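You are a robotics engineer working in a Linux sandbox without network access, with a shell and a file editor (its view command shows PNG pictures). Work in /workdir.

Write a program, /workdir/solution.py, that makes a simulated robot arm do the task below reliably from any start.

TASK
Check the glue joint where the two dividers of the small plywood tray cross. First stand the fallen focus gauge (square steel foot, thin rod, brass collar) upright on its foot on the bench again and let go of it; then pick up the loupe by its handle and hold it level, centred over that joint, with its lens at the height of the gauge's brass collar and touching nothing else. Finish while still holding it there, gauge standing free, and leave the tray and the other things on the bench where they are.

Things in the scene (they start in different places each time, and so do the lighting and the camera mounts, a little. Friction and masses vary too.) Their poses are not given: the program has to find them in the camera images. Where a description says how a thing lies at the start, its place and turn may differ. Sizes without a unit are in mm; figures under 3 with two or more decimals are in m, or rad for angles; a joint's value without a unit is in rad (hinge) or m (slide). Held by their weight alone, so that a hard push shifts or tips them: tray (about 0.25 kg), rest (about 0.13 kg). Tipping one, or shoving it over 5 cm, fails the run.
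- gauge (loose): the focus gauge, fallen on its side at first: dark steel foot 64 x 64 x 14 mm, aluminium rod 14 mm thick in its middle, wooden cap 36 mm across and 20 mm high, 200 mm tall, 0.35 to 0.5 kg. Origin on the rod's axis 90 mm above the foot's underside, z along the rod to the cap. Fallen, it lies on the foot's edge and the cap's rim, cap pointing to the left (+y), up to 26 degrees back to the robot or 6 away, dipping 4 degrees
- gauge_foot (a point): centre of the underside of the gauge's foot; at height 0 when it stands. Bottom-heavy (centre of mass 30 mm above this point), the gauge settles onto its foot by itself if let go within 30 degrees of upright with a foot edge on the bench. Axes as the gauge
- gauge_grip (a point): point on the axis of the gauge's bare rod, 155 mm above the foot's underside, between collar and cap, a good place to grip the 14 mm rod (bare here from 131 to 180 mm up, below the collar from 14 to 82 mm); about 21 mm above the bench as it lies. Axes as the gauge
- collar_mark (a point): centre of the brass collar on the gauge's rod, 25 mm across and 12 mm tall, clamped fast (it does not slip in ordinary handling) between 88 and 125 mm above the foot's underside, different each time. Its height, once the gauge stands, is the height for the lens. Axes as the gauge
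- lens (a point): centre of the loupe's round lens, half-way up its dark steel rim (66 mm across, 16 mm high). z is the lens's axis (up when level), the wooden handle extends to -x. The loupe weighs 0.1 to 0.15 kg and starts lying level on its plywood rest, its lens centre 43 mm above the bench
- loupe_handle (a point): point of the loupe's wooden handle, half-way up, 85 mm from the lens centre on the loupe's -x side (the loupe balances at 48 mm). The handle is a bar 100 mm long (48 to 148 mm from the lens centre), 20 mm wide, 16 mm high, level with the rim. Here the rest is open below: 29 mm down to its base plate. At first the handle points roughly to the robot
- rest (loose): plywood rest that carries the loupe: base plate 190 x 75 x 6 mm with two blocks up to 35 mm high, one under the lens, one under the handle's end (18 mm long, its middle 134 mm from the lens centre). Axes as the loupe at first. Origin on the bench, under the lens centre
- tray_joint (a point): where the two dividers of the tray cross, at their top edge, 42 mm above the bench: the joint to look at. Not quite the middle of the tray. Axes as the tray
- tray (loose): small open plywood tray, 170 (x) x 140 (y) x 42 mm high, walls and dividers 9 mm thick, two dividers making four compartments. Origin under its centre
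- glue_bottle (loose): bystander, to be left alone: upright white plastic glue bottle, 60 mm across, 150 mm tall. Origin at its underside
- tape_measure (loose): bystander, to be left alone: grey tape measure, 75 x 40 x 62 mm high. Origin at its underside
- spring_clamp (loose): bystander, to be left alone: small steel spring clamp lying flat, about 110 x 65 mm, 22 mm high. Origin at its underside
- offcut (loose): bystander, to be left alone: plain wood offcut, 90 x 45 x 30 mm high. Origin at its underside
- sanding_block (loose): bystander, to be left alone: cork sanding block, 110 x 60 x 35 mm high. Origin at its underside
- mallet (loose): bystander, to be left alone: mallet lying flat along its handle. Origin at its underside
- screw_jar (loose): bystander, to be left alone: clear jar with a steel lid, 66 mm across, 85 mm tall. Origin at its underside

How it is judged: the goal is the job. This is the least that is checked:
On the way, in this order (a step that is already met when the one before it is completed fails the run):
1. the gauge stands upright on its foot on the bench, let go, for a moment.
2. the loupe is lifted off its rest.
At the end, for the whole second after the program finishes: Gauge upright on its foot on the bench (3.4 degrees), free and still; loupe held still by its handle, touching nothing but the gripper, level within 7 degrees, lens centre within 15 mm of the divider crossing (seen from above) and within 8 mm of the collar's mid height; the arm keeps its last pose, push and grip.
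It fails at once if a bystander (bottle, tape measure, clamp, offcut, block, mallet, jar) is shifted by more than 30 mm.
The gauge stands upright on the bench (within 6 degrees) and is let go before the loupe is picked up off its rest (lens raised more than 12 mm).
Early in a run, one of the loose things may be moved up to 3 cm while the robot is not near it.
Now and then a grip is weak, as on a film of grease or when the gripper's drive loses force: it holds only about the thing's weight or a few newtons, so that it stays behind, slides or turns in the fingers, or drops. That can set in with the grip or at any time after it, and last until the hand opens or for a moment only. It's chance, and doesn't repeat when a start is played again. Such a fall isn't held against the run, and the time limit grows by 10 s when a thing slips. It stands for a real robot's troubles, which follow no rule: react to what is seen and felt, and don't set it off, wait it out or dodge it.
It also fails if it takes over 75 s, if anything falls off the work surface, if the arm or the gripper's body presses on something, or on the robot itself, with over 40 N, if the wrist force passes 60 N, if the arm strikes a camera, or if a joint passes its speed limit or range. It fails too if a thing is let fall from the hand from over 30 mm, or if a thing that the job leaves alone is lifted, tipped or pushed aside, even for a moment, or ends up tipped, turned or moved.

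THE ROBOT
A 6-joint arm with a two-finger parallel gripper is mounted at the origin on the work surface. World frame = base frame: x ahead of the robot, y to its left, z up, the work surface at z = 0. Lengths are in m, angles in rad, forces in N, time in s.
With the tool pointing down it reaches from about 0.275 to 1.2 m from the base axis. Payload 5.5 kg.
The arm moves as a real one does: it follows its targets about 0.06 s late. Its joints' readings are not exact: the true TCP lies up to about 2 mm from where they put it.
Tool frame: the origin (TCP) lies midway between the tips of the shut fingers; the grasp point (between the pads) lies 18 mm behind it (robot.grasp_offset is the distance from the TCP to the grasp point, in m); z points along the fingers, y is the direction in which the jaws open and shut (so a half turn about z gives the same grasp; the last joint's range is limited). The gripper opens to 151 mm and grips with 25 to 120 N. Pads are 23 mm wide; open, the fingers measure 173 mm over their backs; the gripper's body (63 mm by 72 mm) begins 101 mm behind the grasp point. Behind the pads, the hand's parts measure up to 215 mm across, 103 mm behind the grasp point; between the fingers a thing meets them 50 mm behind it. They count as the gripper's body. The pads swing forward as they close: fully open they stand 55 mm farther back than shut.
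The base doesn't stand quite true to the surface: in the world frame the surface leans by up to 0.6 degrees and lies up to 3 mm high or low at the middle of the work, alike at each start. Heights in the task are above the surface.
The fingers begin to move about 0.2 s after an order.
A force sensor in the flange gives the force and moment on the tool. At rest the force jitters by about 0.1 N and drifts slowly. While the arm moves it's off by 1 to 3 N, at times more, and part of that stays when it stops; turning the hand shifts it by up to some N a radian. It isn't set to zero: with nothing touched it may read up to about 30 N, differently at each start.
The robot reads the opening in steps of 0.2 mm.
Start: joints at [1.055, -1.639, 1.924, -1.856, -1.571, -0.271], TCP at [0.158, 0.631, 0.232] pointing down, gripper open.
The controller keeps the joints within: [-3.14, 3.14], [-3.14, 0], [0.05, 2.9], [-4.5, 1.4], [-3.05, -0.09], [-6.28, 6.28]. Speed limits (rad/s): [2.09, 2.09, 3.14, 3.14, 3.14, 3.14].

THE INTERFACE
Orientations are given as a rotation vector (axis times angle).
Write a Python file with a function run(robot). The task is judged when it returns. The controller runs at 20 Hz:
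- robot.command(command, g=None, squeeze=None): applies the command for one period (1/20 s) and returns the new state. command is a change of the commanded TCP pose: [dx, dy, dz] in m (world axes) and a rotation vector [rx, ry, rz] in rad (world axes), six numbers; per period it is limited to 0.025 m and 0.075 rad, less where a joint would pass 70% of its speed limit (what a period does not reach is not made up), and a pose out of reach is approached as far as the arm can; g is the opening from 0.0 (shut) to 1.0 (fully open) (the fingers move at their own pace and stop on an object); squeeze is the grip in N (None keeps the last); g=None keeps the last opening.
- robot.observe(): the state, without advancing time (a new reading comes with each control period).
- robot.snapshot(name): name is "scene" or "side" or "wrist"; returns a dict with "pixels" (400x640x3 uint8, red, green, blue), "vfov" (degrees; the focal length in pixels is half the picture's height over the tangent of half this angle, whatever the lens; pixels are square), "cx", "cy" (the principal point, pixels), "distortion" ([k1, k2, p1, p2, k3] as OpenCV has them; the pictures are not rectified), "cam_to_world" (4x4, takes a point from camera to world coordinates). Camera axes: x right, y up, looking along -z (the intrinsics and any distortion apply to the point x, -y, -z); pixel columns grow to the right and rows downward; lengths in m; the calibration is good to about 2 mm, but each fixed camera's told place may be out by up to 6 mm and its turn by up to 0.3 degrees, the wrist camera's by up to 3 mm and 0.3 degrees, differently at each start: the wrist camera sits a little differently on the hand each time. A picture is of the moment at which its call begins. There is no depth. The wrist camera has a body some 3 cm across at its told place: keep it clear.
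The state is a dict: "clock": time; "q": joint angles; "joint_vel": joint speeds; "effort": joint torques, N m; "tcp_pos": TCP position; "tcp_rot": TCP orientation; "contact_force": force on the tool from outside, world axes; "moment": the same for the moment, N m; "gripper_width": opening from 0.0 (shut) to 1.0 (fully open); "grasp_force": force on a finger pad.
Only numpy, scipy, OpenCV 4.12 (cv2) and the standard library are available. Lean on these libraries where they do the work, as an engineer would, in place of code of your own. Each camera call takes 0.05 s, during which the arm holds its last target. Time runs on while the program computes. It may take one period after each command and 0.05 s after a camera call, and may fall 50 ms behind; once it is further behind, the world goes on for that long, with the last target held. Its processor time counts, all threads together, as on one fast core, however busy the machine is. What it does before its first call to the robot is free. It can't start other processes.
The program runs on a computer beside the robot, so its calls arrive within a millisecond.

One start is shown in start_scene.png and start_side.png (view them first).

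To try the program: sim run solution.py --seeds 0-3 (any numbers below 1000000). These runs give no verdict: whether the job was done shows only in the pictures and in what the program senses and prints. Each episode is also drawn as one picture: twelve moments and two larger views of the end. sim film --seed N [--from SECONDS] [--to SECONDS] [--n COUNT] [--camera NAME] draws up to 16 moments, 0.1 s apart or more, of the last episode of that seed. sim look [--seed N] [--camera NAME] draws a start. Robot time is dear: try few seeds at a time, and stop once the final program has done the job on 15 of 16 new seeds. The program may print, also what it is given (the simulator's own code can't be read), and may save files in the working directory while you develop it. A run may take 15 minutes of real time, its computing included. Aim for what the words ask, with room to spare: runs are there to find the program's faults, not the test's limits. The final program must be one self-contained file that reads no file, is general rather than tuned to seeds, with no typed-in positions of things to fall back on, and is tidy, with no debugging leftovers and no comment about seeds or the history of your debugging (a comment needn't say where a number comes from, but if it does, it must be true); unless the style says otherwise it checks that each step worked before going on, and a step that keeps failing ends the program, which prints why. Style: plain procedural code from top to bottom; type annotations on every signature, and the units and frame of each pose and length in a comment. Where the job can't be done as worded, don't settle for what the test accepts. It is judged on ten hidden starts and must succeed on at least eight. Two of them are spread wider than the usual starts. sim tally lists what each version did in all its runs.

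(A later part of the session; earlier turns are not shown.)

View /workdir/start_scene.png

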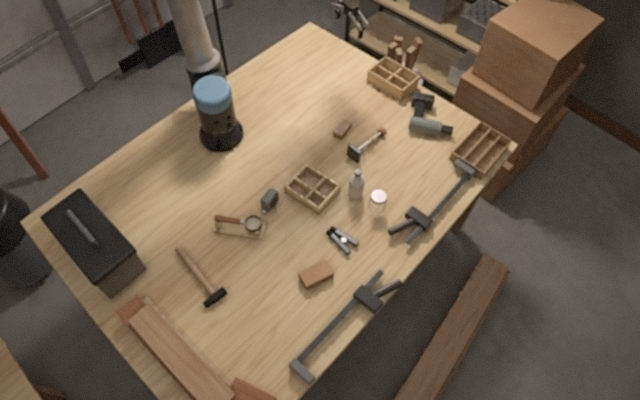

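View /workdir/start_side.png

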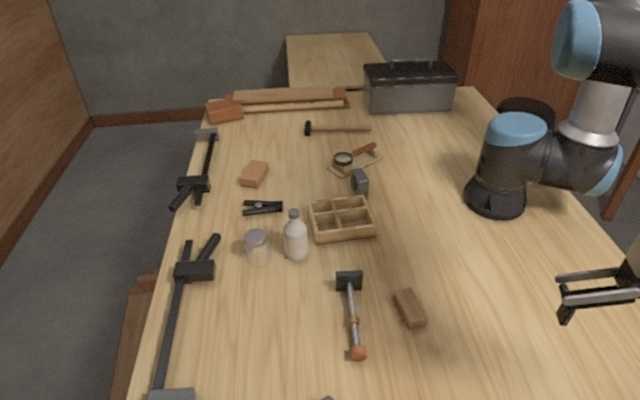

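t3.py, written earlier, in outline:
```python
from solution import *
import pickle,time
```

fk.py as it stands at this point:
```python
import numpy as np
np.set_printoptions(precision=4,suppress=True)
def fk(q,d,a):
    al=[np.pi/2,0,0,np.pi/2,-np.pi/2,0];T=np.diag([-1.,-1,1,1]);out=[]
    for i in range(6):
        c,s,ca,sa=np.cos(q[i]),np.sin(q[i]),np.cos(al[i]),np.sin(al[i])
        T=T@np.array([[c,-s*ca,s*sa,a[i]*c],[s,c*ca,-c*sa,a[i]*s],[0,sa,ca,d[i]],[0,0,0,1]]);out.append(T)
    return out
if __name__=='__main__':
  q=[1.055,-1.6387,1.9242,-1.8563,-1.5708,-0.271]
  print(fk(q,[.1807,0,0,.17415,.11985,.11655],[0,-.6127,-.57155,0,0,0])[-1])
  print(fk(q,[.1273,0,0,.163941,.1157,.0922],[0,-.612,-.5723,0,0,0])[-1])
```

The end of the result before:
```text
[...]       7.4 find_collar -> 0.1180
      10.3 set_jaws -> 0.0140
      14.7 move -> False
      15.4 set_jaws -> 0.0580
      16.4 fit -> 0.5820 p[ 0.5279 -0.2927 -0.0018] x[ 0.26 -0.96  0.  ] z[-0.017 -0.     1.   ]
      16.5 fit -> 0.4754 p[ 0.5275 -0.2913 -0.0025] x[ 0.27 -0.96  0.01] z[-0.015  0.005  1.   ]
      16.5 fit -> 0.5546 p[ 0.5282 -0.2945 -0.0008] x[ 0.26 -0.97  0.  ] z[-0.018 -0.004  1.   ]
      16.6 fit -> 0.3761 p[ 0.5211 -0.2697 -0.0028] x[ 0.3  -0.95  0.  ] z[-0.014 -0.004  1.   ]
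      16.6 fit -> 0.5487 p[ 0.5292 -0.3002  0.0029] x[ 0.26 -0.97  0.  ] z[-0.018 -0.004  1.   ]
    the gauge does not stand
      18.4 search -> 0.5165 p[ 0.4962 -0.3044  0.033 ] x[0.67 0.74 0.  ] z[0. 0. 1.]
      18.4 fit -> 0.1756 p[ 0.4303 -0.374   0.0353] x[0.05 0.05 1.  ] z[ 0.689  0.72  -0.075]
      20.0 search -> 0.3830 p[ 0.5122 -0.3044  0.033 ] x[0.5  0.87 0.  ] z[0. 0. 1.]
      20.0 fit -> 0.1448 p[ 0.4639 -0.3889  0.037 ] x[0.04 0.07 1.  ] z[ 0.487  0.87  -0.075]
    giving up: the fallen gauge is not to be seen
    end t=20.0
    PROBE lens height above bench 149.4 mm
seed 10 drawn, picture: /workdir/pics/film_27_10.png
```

```bash
cd /workdir; python3 - <<'E'
from t3 import *
L=pickle.load(open('data/run10.pkl','rb'))
for s in L['states'][::2]:
    if 10.2<s['clock']<15.6: print('%.2f %.1f %.1f'%(s['clock'],s['gripper_width']*151,s['grasp_force']),s['tcp_pos'],s['contact_force'].round(1),s['q'].round(2))
m=np.array([.0026,-.0023,0]);sh=[x[2] for x in L['shots']]
v=make_view(sh[6],m);G=pose((.5279,-.2927,-.0018),np.radians(-74.5))
im=cv2.resize(sh[6]['pixels'][:,:,::-1],None,fx=2,fy=2)
for q in project(v,transform(G,outline(v,GAUGE_PARTS,G)[0])): cv2.circle(im,tuple(np.rint(q*2).astype(int)),1,(0,255,0))
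cv2.imwrite('m.png',im)
E
```

View /workdir/m.png

View /workdir/pics/film_27_10.png

```text
10.29 7.4 78.6 [ 0.5025 -0.2037  0.0105] [ 4.9 28.3 31.4] [-0.43 -1.59  2.59 -2.93 -1.96  0.79]
10.39 6.2 96.9 [ 0.5028 -0.2039  0.0108] [ 8.4 22.8 21.8] [-0.43 -1.59  2.59 -2.93 -1.96  0.79]
10.49 6.2 96.8 [ 0.5028 -0.2039  0.0108] [ 9.3 22.7 20.5] [-0.43 -1.59  2.58 -2.93 -1.96  0.79]
10.59 6.2 96.2 [ 0.5023 -0.2036  0.0111] [ 8.6 22.8 11.6] [-0.43 -1.59  2.58 -2.92 -1.96  0.79]
10.69 6.2 96.2 [ 0.5018 -0.2034  0.0148] [ 7.9 22.1 11. ] [-0.45 -1.62  2.57 -2.86 -1.93  0.78]
10.79 6.2 96.2 [ 0.5019 -0.2033  0.0229] [ 8.4 20.6 13. ] [-0.48 -1.65  2.54 -2.77 -1.88  0.76]
10.89 6.2 96.3 [ 0.5013 -0.2007  0.0323] [ 7.8 22.5 10.9] [-0.51 -1.69  2.51 -2.67 -1.83  0.74]
10.99 6.2 96.3 [ 0.5005 -0.1979  0.0415] [ 9.2 23.1  9.3] [-0.54 -1.72  2.48 -2.57 -1.78  0.72]
11.09 6.2 96.4 [ 0.4997 -0.1956  0.0504] [ 8.2 23.3 10.8] [-0.57 -1.74  2.45 -2.48 -1.74  0.7 ]
11.19 6.2 96.3 [ 0.4991 -0.1938  0.0592] [ 9.  22.8  8.8] [-0.6  -1.75  2.41 -2.39 -1.7   0.68]
11.29 6.2 96.3 [ 0.4988 -0.1925  0.0675] [ 8.7 22.   9. ] [-0.63 -1.75  2.38 -2.3  -1.66  0.65]
11.39 6.2 96.3 [ 0.4986 -0.1919  0.0755] [ 8.3 23.4  9.5] [-0.66 -1.75  2.34 -2.22 -1.62  0.63]
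11.49 6.2 96.3 [ 0.4986 -0.1917  0.0828] [ 8.9 23.3  8.9] [-0.69 -1.74  2.3  -2.15 -1.58  0.6 ]
11.59 6.2 96.3 [ 0.4987 -0.1921  0.0897] [ 8.9 22.3 10. ] [-0.72 -1.72  2.26 -2.08 -1.55  0.57]
11.69 6.2 96.3 [ 0.4989 -0.1931  0.0964] [ 7.6 23.   8.9] [-0.74 -1.71  2.23 -2.   -1.52  0.55]
11.79 6.2 96.3 [ 0.4994 -0.1945  0.1027] [ 8.1 24.4  9.1] [-0.77 -1.68  2.19 -1.94 -1.49  0.52]
11.89 6.2 96.3 [ 0.5    -0.1965  0.1087] [ 7.5 23.6  8.5] [-0.79 -1.66  2.15 -1.87 -1.47  0.49]
11.99 6.2 96.2 [ 0.5007 -0.199   0.1143] [ 8.9 22.7  8.9] [-0.81 -1.63  2.11 -1.8  -1.44  0.46]
12.09 6.2 96.2 [ 0.5016 -0.202   0.1195] [ 8.1 23.8  9.6] [-0.83 -1.59  2.07 -1.74 -1.42  0.44]
12.19 6.2 96.2 [ 0.5026 -0.2055  0.1243] [ 8.9 22.5  9.7] [-0.85 -1.56  2.03 -1.68 -1.4   0.41]
12.29 6.2 96.2 [ 0.5038 -0.2095  0.1287] [ 7.7 22.   9. ] [-0.86 -1.52  1.99 -1.61 -1.39  0.39]
12.39 6.2 96.2 [ 0.5051 -0.2139  0.1326] [ 7.6 24.3  9.8] [-0.88 -1.49  1.95 -1.55 -1.37  0.36]
12.49 6.2 96.2 [ 0.5065 -0.2189  0.136 ] [ 7.5 23.2  9.6] [-0.89 -1.44  1.91 -1.49 -1.36  0.34]
12.59 6.2 96.2 [ 0.5081 -0.2242  0.139 ] [ 8.2 23.8  9.7] [-0.91 -1.4   1.87 -1.43 -1.35  0.31]
12.69 6.2 96.2 [ 0.5097 -0.2299  0.1415] [ 9.3 23.7  8.2] [-0.92 -1.36  1.83 -1.38 -1.34  0.29]
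12.79 6.2 96.2 [ 0.5115 -0.2361  0.1435] [ 9.5 24.5 10. ] [-0.93 -1.32  1.79 -1.32 -1.33  0.26]
12.89 6.2 96.2 [ 0.5134 -0.2427  0.1449] [ 9.5 24.6 10.1] [-0.94 -1.27  1.75 -1.26 -1.32  0.24]
12.99 6.2 96.2 [ 0.5155 -0.2496  0.146 ] [ 9.  24.1  9.9] [-0.95 -1.22  1.71 -1.21 -1.31  0.22]
13.09 6.2 96.2 [ 0.5175 -0.2568  0.1465] [ 7.5 24.8 10.3] [-0.96 -1.18  1.67 -1.15 -1.31  0.2 ]
13.19 6.2 96.1 [ 0.5197 -0.2643  0.1464] [ 7.6 25.  10.2] [-0.97 -1.13  1.63 -1.09 -1.3   0.18]
13.29 6.2 96.1 [ 0.5219 -0.2719  0.1458] [ 8.2 23.7  9.1] [-0.98 -1.08  1.59 -1.04 -1.3   0.16]
13.39 6.2 96.2 [ 0.5235 -0.2779  0.1448] [ 8. 23.  9.] [-0.98 -1.05  1.56 -1.   -1.3   0.14]
13.49 6.2 96.2 [ 0.5242 -0.2803  0.1443] [ 8.8 23.9  9.9] [-0.99 -1.03  1.55 -0.98 -1.3   0.14]
13.59 6.2 96.2 [ 0.5244 -0.2806  0.1445] [ 8.2 24.4 10.7] [-0.99 -1.03  1.54 -0.98 -1.3   0.14]
13.69 6.2 96.2 [ 0.5244 -0.2806  0.1448] [ 7.8 24.7 10.8] [-0.99 -1.03  1.54 -0.98 -1.3   0.14]
13.79 6.2 96.2 [ 0.5244 -0.2805  0.1448] [ 8.  24.7 10.4] [-0.99 -1.03  1.54 -0.98 -1.3   0.14]
13.89 6.2 96.2 [ 0.5244 -0.2805  0.1447] [ 8.3 25.  10.7] [-0.99 -1.03  1.54 -0.98 -1.3   0.14]
13.99 6.2 96.2 [ 0.5244 -0.2805  0.1443] [ 7.8 24.6 11.1] [-0.99 -1.03  1.54 -0.98 -1.3   0.14]
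14.09 6.2 96.2 [ 0.5245 -0.2806  0.1434] [ 8.  24.6 10.6] [-0.99 -1.03  1.54 -0.98 -1.3   0.14]
14.19 6.2 96.2 [ 0.5246 -0.2806  0.1424] [ 7.8 24.4 10.2] [-0.99 -1.03  1.55 -0.99 -1.3   0.14]
14.29 6.2 96.2 [ 0.5246 -0.2806  0.1415] [ 7.2 24.9 10.1] [-0.99 -1.03  1.55 -0.99 -1.3   0.14]
14.39 6.2 96.4 [ 0.5247 -0.2806  0.1405] [ 6.5 24.6 16.1] [-0.99 -1.03  1.55 -0.99 -1.3   0.14]
14.49 6.2 96.7 [ 0.5246 -0.2806  0.1404] [ 6.1 22.7 21.8] [-0.99 -1.03  1.55 -0.99 -1.3   0.14]
14.59 6.2 96.3 [ 0.5247 -0.2807  0.1406] [ 7.4 24.5 11.3] [-0.99 -1.03  1.55 -0.99 -1.3   0.14]
14.69 6.2 96.3 [ 0.5246 -0.2806  0.1405] [ 7.2 24.5 12.3] [-0.99 -1.03  1.55 -0.99 -1.3   0.14]
14.79 6.2 96.3 [ 0.5246 -0.2806  0.1405] [ 7.1 24.5 12.5] [-0.99 -1.03  1.55 -0.99 -1.3   0.14]
14.89 6.2 96.3 [ 0.5247 -0.2806  0.1406] [ 7.4 24.1 12.6] [-0.99 -1.03  1.55 -0.99 -1.3   0.14]
14.99 20.5 0.0 [ 0.5247 -0.2806  0.1406] [ 7.5 24.8 14.1] [-0.99 -1.03  1.55 -0.99 -1.3   0.14]
15.09 36.6 0.0 [ 0.5247 -0.2806  0.1406] [ 8.  24.7 14.4] [-0.99 -1.03  1.55 -0.99 -1.3   0.14]
15.19 52.5 0.0 [ 0.5247 -0.2806  0.1406] [ 7.7 24.5 13.6] [-0.99 -1.03  1.55 -0.99 -1.3   0.14]
15.29 58.0 0.0 [ 0.5247 -0.2806  0.1407] [ 7.5 25.1 13.7] [-0.99 -1.03  1.55 -0.99 -1.3   0.14]
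15.39 58.0 0.0 [ 0.5247 -0.2806  0.1407] [ 8.  24.6 13.9] [-0.99 -1.03  1.55 -0.99 -1.3   0.14]
15.49 58.0 0.0 [ 0.5248 -0.2809  0.1409] [ 7.5 25.5 13.5] [-0.99 -1.03  1.55 -0.99 -1.3   0.14]
15.59 58.0 0.0 [ 0.5259 -0.2847  0.1428] [ 7.3 26.1 13.6] [-0.99 -1.02  1.54 -0.98 -1.3   0.14]
```

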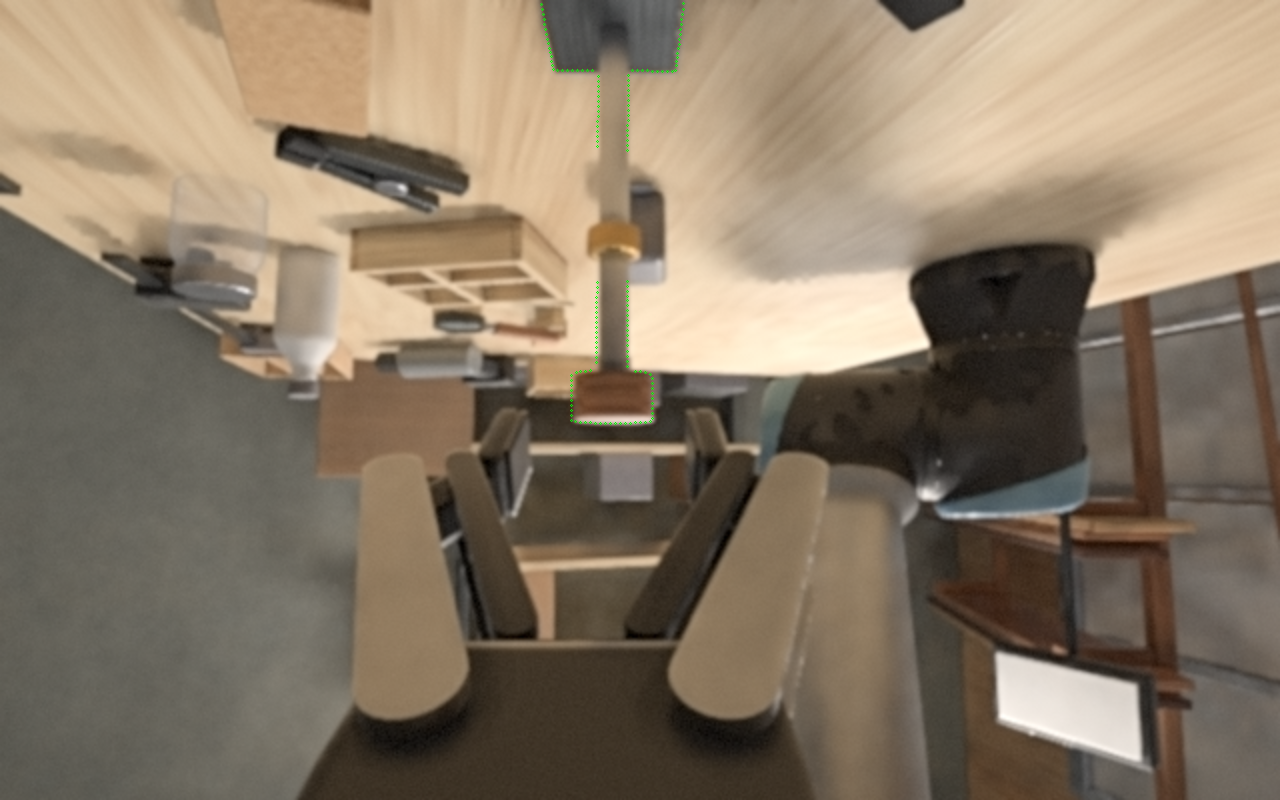

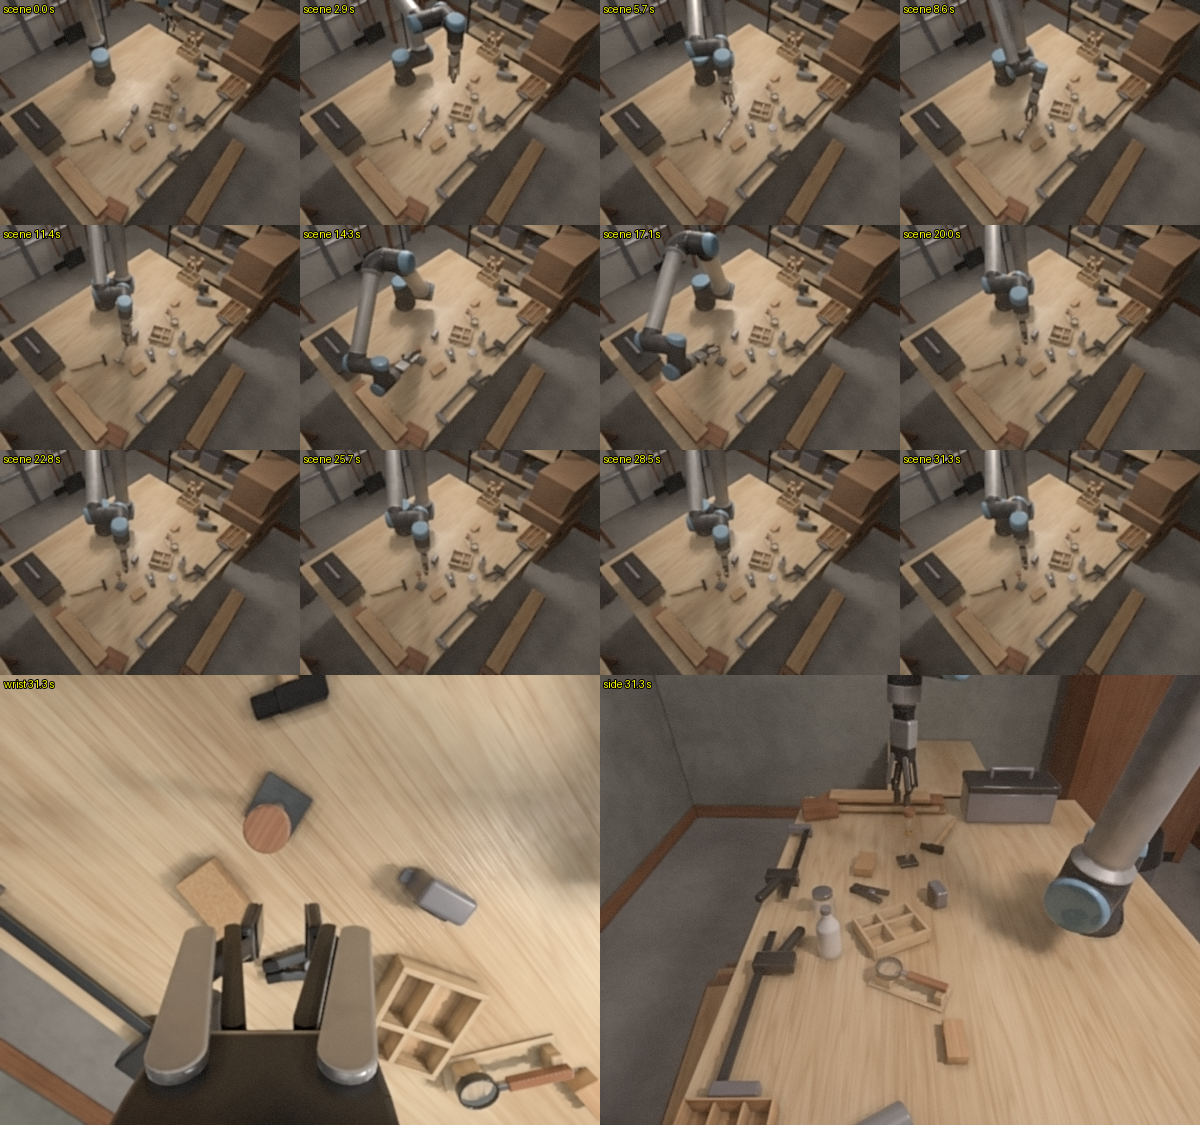

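```bash
cd /workdir; cat > t6.py <<'E'
from t3 import *
from fk import fk
D=[.1807,0,0,.17415,.11985,.11655];A=[0,-.6127,-.57155,0,0,0];TOOL=pose((0,0,.2825),np.pi/2)
def ik(T,q):
    for _ in range(30):
        F=fk(q,D,A);E=F[-1]@TOOL;e=np.r_[T[:3,3]-E[:3,3],Rotation.from_matrix(T[:3,:3]@E[:3,:3].T).as_rotvec()]
        if np.abs(e).max()<1e-4: break
        ax=[np.eye(4)]+F[:-1];J=np.array([np.r_[np.cross(a[:3,2],E[:3,3]-a[:3,3]),a[:3,2]] for a in ax]).T
        d=np.linalg.solve(J.T@J+1e-5*np.eye(6),J.T@e);q=q+d*min(1,.3/np.abs(d).max())
    return q
if __name__=='__main__':
  d=pickle.load(open('data/s10.pkl','rb'));v=[make_view(d[n][0]) for n in('scene','side')]
  cv2.imwrite('m.png',np.vstack([cv2.resize(cv2.undistort(d[n][0]['pixels'],intrinsics(d[n][0]),d[n][0]['distortion'])[:,:,::-1],None,fx=2,fy=2) for n in('scene','side')]))
  print(fk([1.055,-1.6387,1.9242,-1.8563,-1.5708,-0.271],D,A)[-1]@TOOL)
  for x in (.40,.5,.66):
   for y in (-.42,-.18,.2,.42):
    for yaw in (65,95,132):
      G=lying_gauge(pose((x,y,.033),np.radians(yaw)));st=np.r_[transform(G,(0,0,.05))[:2],0];o=''
      for lean in (15,25,35):
        g=gauge_grasp(G,.11,np.radians(lean));P=[g]+raising_path(G,g,st)
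        q=ik(hand_pose((x,y,.24),np.radians(yaw-180)),np.array([0,-1.7,2,-1.9,-1.57,1.3]));Q=[]
        for T in P: q=ik(T,q);Q.append(q)
        Q=np.array(Q);F=fk(q,D,A)
        o+=' | q3 %.2f q4 %.1f q5 %.2f %.2f dq %.1f w1z %.2f w2 %s'%(Q[:,2].max(),Q[:,3].min(),Q[:,4].min(),Q[:,4].max(),np.abs(np.diff(Q,axis=0)).max()/.087,F[3][2,3],F[4][:3,3].round(2))
      print(x,y,yaw,o)
E
python3 t6.py
```

View /workdir/m.png

```text
[[-0.2424 -0.9702  0.      0.1576]
 [-0.9702  0.2424  0.      0.6311]
 [-0.     -0.     -1.      0.232 ]
 [ 0.      0.      0.      1.    ]]
0.4 -0.42 65  | q3 2.38 q4 -2.5 q5 -1.81 -1.08 dq 1.1 w1z 0.35 w2 [ 0.22 -0.8   0.23] | q3 2.40 q4 -2.6 q5 -1.99 -1.10 dq 1.0 w1z 0.40 w2 [ 0.23 -0.78  0.29] | q3 2.42 q4 -2.7 q5 -2.17 -1.13 dq 1.1 w1z 0.45 w2 [ 0.24 -0.76  0.35]
0.4 -0.42 95  | q3 2.52 q4 -2.6 q5 -1.70 -1.37 dq 1.8 w1z 0.35 w2 [ 0.44 -0.84  0.23] | q3 2.60 q4 -2.9 q5 -1.81 -1.37 dq 2.0 w1z 0.40 w2 [ 0.44 -0.82  0.29] | q3 2.67 q4 -3.2 q5 -1.93 -1.38 dq 2.3 w1z 0.45 w2 [ 0.43 -0.79  0.35]
0.4 -0.42 132  | q3 2.60 q4 -2.6 q5 -1.73 -1.47 dq 1.7 w1z 0.35 w2 [ 0.68 -0.73  0.23] | q3 2.73 q4 -2.9 q5 -1.72 -1.38 dq 2.0 w1z 0.41 w2 [ 0.67 -0.72  0.29] | q3 2.85 q4 -3.2 q5 -1.71 -1.26 dq 2.6 w1z 0.45 w2 [ 0.65 -0.7   0.35]
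0.4 -0.18 65  | q3 2.49 q4 -2.3 q5 -1.83 -1.05 dq 1.0 w1z 0.35 w2 [ 0.22 -0.56  0.23] | q3 2.46 q4 -2.3 q5 -2.00 -1.07 dq 1.1 w1z 0.40 w2 [ 0.23 -0.54  0.29] | q3 2.44 q4 -2.3 q5 -2.16 -1.09 dq 1.1 w1z 0.45 w2 [ 0.24 -0.52  0.35]
0.4 -0.18 95  | q3 2.63 q4 -2.5 q5 -1.79 -1.27 dq 1.4 w1z 0.35 w2 [ 0.44 -0.6   0.23] | q3 2.67 q4 -2.6 q5 -1.96 -1.28 dq 1.4 w1z 0.40 w2 [ 0.44 -0.58  0.29] | q3 2.69 q4 -2.7 q5 -2.15 -1.29 dq 1.4 w1z 0.45 w2 [ 0.43 -0.55  0.35]
0.4 -0.18 132  | q3 2.77 q4 -2.4 q5 -1.57 -1.57 dq 1.5 w1z 0.35 w2 [ 0.68 -0.49  0.23] | q3 2.88 q4 -2.6 q5 -1.58 -1.57 dq 1.7 w1z 0.41 w2 [ 0.67 -0.48  0.29] | q3 3.00 q4 -2.9 q5 -1.58 -1.57 dq 2.5 w1z 0.45 w2 [ 0.65 -0.46  0.35]
0.4 0.2 65  | q3 2.70 q4 -2.2 q5 -1.76 -0.76 dq 2.4 w1z 0.35 w2 [ 0.22 -0.18  0.23] | q3 2.67 q4 -2.2 q5 -1.86 -0.81 dq 2.4 w1z 0.40 w2 [ 0.23 -0.16  0.29] | q3 2.65 q4 -2.1 q5 -1.94 -0.85 dq 2.4 w1z 0.44 w2 [ 0.24 -0.14  0.35]
0.4 0.2 95  | q3 2.45 q4 -2.2 q5 -1.82 -0.90 dq 1.4 w1z 0.35 w2 [ 0.44 -0.22  0.23] | q3 2.43 q4 -2.2 q5 -1.96 -0.93 dq 1.4 w1z 0.40 w2 [ 0.44 -0.2   0.29] | q3 2.42 q4 -2.1 q5 -2.09 -0.97 dq 1.4 w1z 0.44 w2 [ 0.43 -0.17  0.35]
0.4 0.2 132  | q3 2.55 q4 -2.4 q5 -1.82 -1.15 dq 1.1 w1z 0.35 w2 [ 0.68 -0.11  0.23] | q3 2.56 q4 -2.5 q5 -2.00 -1.17 dq 1.0 w1z 0.40 w2 [ 0.67 -0.1   0.29] | q3 2.56 q4 -2.5 q5 -2.18 -1.19 dq 1.0 w1z 0.45 w2 [ 0.65 -0.08  0.35]
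0.4 0.42 65  | q3 2.92 q4 -2.8 q5 -1.69 -0.31 dq 6.8 w1z 0.33 w2 [0.22 0.04 0.23] | q3 2.88 q4 -2.7 q5 -1.76 -0.39 dq 5.8 w1z 0.34 w2 [0.23 0.06 0.29] | q3 2.85 q4 -2.6 q5 -1.81 -0.54 dq 3.4 w1z 0.35 w2 [0.24 0.08 0.35]
0.4 0.42 95  | q3 2.51 q4 -2.3 q5 -1.78 -0.52 dq 2.2 w1z 0.34 w2 [0.44 0.   0.23] | q3 2.50 q4 -2.2 q5 -1.90 -0.57 dq 2.0 w1z 0.38 w2 [0.44 0.02 0.29] | q3 2.50 q4 -2.2 q5 -2.00 -0.65 dq 1.9 w1z 0.41 w2 [0.43 0.05 0.35]
0.4 0.42 132  | q3 2.24 q4 -2.3 q5 -1.83 -0.85 dq 1.1 w1z 0.35 w2 [0.68 0.11 0.23] | q3 2.22 q4 -2.3 q5 -2.00 -0.87 dq 1.1 w1z 0.40 w2 [0.67 0.12 0.29] | q3 2.20 q4 -2.2 q5 -2.16 -0.91 dq 1.0 w1z 0.44 w2 [0.65 0.14 0.35]
0.5 -0.42 65  | q3 2.22 q4 -2.4 q5 -1.82 -0.97 dq 1.0 w1z 0.35 w2 [ 0.32 -0.8   0.23] | q3 2.23 q4 -2.5 q5 -2.00 -0.99 dq 1.0 w1z 0.40 w2 [ 0.33 -0.78  0.29] | q3 2.24 q4 -2.5 q5 -2.18 -1.02 dq 1.0 w1z 0.44 w2 [ 0.34 -0.76  0.35]
0.5 -0.42 95  | q3 2.37 q4 -2.6 q5 -1.73 -1.27 dq 1.6 w1z 0.35 w2 [ 0.54 -0.84  0.23] | q3 2.45 q4 -2.8 q5 -1.86 -1.28 dq 1.7 w1z 0.40 w2 [ 0.54 -0.82  0.29] | q3 2.50 q4 -3.1 q5 -2.01 -1.30 dq 1.9 w1z 0.45 w2 [ 0.53 -0.79  0.35]
0.5 -0.42 132  | q3 2.48 q4 -2.7 q5 -1.65 -1.53 dq 1.9 w1z 0.35 w2 [ 0.78 -0.73  0.23] | q3 2.60 q4 -3.0 q5 -1.65 -1.49 dq 2.2 w1z 0.41 w2 [ 0.77 -0.72  0.29] | q3 2.71 q4 -3.3 q5 -1.64 -1.44 dq 2.7 w1z 0.45 w2 [ 0.75 -0.7   0.35]
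0.5 -0.18 65  | q3 2.32 q4 -2.3 q5 -1.83 -0.89 dq 1.1 w1z 0.35 w2 [ 0.32 -0.56  0.23] | q3 2.29 q4 -2.3 q5 -2.00 -0.92 dq 1.1 w1z 0.40 w2 [ 0.33 -0.54  0.29] | q3 2.27 q4 -2.2 q5 -2.16 -0.96 dq 1.0 w1z 0.44 w2 [ 0.34 -0.52  0.35]
0.5 -0.18 95  | q3 2.47 q4 -2.5 q5 -1.80 -1.15 dq 1.2 w1z 0.35 w2 [ 0.54 -0.6   0.23] | q3 2.50 q4 -2.6 q5 -1.98 -1.17 dq 1.2 w1z 0.40 w2 [ 0.54 -0.58  0.29] | q3 2.52 q4 -2.7 q5 -2.16 -1.19 dq 1.1 w1z 0.45 w2 [ 0.53 -0.55  0.35]
0.5 -0.18 132  | q3 2.63 q4 -2.6 q5 -1.63 -1.49 dq 1.9 w1z 0.35 w2 [ 0.78 -0.49  0.23] | q3 2.74 q4 -2.9 q5 -1.69 -1.49 dq 2.3 w1z 0.41 w2 [ 0.77 -0.48  0.29] | q3 2.83 q4 -3.3 q5 -1.76 -1.49 dq 3.1 w1z 0.45 w2 [ 0.75 -0.46  0.35]
0.5 0.2 65  | q3 2.59 q4 -2.3 q5 -1.77 -0.57 dq 2.3 w1z 0.35 w2 [ 0.32 -0.18  0.23] | q3 2.59 q4 -2.2 q5 -1.87 -0.62 dq 2.2 w1z 0.39 w2 [ 0.33 -0.16  0.29] | q3 2.58 q4 -2.2 q5 -1.97 -0.68 dq 2.1 w1z 0.42 w2 [ 0.34 -0.14  0.35]
0.5 0.2 95  | q3 2.31 q4 -2.2 q5 -1.82 -0.79 dq 1.3 w1z 0.35 w2 [ 0.54 -0.22  0.23] | q3 2.30 q4 -2.2 q5 -1.98 -0.82 dq 1.3 w1z 0.40 w2 [ 0.54 -0.2   0.29] | q3 2.29 q4 -2.1 q5 -2.12 -0.86 dq 1.2 w1z 0.44 w2 [ 0.53 -0.17  0.35]
0.5 0.2 132  | q3 2.44 q4 -2.5 q5 -1.81 -1.11 dq 1.1 w1z 0.35 w2 [ 0.78 -0.11  0.23] | q3 2.46 q4 -2.6 q5 -1.99 -1.12 dq 1.0 w1z 0.40 w2 [ 0.77 -0.1   0.29] | q3 2.47 q4 -2.6 q5 -2.17 -1.14 dq 1.1 w1z 0.45 w2 [ 0.75 -0.08  0.35]
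0.5 0.42 65  | q3 2.87 q4 -3.1 q5 -1.71 -0.19 dq 3.3 w1z 0.24 w2 [0.32 0.04 0.23] | q3 2.82 q4 -2.9 q5 -1.79 -0.37 dq 1.9 w1z 0.28 w2 [0.33 0.06 0.29] | q3 2.75 q4 -2.8 q5 -1.85 -0.56 dq 1.3 w1z 0.32 w2 [0.34 0.08 0.35]
0.5 0.42 95  | q3 2.36 q4 -2.3 q5 -1.79 -0.45 dq 2.3 w1z 0.34 w2 [0.54 0.   0.23] | q3 2.35 q4 -2.2 q5 -1.92 -0.52 dq 2.0 w1z 0.38 w2 [0.54 0.02 0.29] | q3 2.35 q4 -2.2 q5 -2.04 -0.62 dq 1.7 w1z 0.41 w2 [0.53 0.05 0.35]
0.5 0.42 132  | q3 2.15 q4 -2.3 q5 -1.83 -0.84 dq 1.1 w1z 0.35 w2 [0.78 0.11 0.23] | q3 2.13 q4 -2.3 q5 -2.01 -0.86 dq 1.0 w1z 0.40 w2 [0.77 0.12 0.29] | q3 2.12 q4 -2.3 q5 -2.18 -0.91 dq 1.0 w1z 0.44 w2 [0.75 0.14 0.35]
0.66 -0.42 65  | q3 1.94 q4 -2.3 q5 -1.83 -0.80 dq 1.3 w1z 0.35 w2 [ 0.48 -0.8   0.23] | q3 1.94 q4 -2.3 q5 -2.01 -0.83 dq 1.2 w1z 0.40 w2 [ 0.49 -0.78  0.29] | q3 1.93 q4 -2.3 q5 -2.18 -0.88 dq 1.1 w1z 0.44 w2 [ 0.5  -0.76  0.35]
0.66 -0.42 95  | q3 2.11 q4 -2.5 q5 -1.77 -1.13 dq 1.3 w1z 0.35 w2 [ 0.7  -0.84  0.23] | q3 2.17 q4 -2.7 q5 -1.91 -1.15 dq 1.4 w1z 0.40 w2 [ 0.7  -0.82  0.29] | q3 2.22 q4 -2.9 q5 -2.07 -1.17 dq 1.4 w1z 0.45 w2 [ 0.69 -0.79  0.35]
0.66 -0.42 132  | q3 2.24 q4 -2.7 q5 -1.59 -1.54 dq 2.4 w1z 0.35 w2 [ 0.94 -0.73  0.23] | q3 2.35 q4 -3.0 q5 -1.60 -1.54 dq 2.1 w1z 0.41 w2 [ 0.93 -0.72  0.29] | q3 2.45 q4 -3.3 q5 -1.61 -1.54 dq 2.3 w1z 0.45 w2 [ 0.91 -0.7   0.35]
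0.66 -0.18 65  | q3 2.05 q4 -2.2 q5 -1.83 -0.68 dq 1.3 w1z 0.35 w2 [ 0.48 -0.56  0.23] | q3 2.04 q4 -2.2 q5 -1.99 -0.72 dq 1.3 w1z 0.39 w2 [ 0.49 -0.54  0.29] | q3 2.03 q4 -2.1 q5 -2.15 -0.79 dq 1.2 w1z 0.43 w2 [ 0.5  -0.52  0.35]
0.66 -0.18 95  | q3 2.19 q4 -2.5 q5 -1.81 -1.00 dq 1.1 w1z 0.35 w2 [ 0.7  -0.6   0.23] | q3 2.22 q4 -2.5 q5 -1.99 -1.02 dq 1.0 w1z 0.40 w2 [ 0.7  -0.58  0.29] | q3 2.24 q4 -2.6 q5 -2.17 -1.05 dq 1.0 w1z 0.44 w2 [ 0.69 -0.55  0.35]
0.66 -0.18 132  | q3 2.37 q4 -2.7 q5 -1.67 -1.38 dq 1.8 w1z 0.35 w2 [ 0.94 -0.49  0.23] | q3 2.46 q4 -2.9 q5 -1.76 -1.39 dq 2.0 w1z 0.40 w2 [ 0.93 -0.48  0.29] | q3 2.54 q4 -3.2 q5 -1.86 -1.40 dq 2.3 w1z 0.45 w2 [ 0.91 -0.46  0.35]
0.66 0.2 65  | q3 2.42 q4 -2.4 q5 -1.78 -0.33 dq 3.1 w1z 0.33 w2 [ 0.48 -0.18  0.23] | q3 2.42 q4 -2.3 q5 -1.89 -0.43 dq 2.2 w1z 0.36 w2 [ 0.49 -0.16  0.29] | q3 2.41 q4 -2.3 q5 -2.00 -0.56 dq 1.6 w1z 0.38 w2 [ 0.5  -0.14  0.35]
0.66 0.2 95  | q3 2.05 q4 -2.2 q5 -1.83 -0.66 dq 1.4 w1z 0.35 w2 [ 0.7  -0.22  0.23] | q3 2.04 q4 -2.2 q5 -1.99 -0.70 dq 1.3 w1z 0.39 w2 [ 0.7  -0.2   0.29] | q3 2.03 q4 -2.1 q5 -2.14 -0.77 dq 1.2 w1z 0.43 w2 [ 0.69 -0.17  0.35]
0.66 0.2 132  | q3 2.21 q4 -2.5 q5 -1.80 -1.05 dq 1.1 w1z 0.35 w2 [ 0.94 -0.11  0.23] | q3 2.24 q4 -2.6 q5 -1.97 -1.07 dq 1.0 w1z 0.40 w2 [ 0.93 -0.1   0.29] | q3 2.27 q4 -2.7 q5 -2.15 -1.10 dq 1.0 w1z 0.45 w2 [ 0.91 -0.08  0.35]
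0.66 0.42 65  | q3 2.53 q4 -3.7 q5 -1.73 -0.24 dq 2.1 w1z 0.16 w2 [0.48 0.04 0.23] | q3 2.53 q4 -3.2 q5 -1.82 -0.41 dq 1.2 w1z 0.24 w2 [0.49 0.06 0.29] | q3 2.48 q4 -3.0 q5 -1.90 -0.59 dq 1.2 w1z 0.30 w2 [0.5  0.08 0.35]
0.66 0.42 95  | q3 2.08 q4 -2.2 q5 -1.81 -0.38 dq 2.5 w1z 0.34 w2 [0.7  0.   0.23] | q3 2.08 q4 -2.2 q5 -1.95 -0.47 dq 1.9 w1z 0.37 w2 [0.7  0.02 0.29] | q3 2.08 q4 -2.2 q5 -2.08 -0.59 dq 1.4 w1z 0.40 w2 [0.69 0.05 0.35]
0.66 0.42 132  | q3 1.95 q4 -2.3 q5 -1.83 -0.82 dq 1.2 w1z 0.35 w2 [0.94 0.11 0.23] | q3 1.95 q4 -2.4 q5 -2.00 -0.85 dq 1.2 w1z 0.40 w2 [0.93 0.12 0.29] | q3 1.95 q4 -2.4 q5 -2.18 -0.90 dq 1.1 w1z 0.44 w2 [0.91 0.14 0.35]
```

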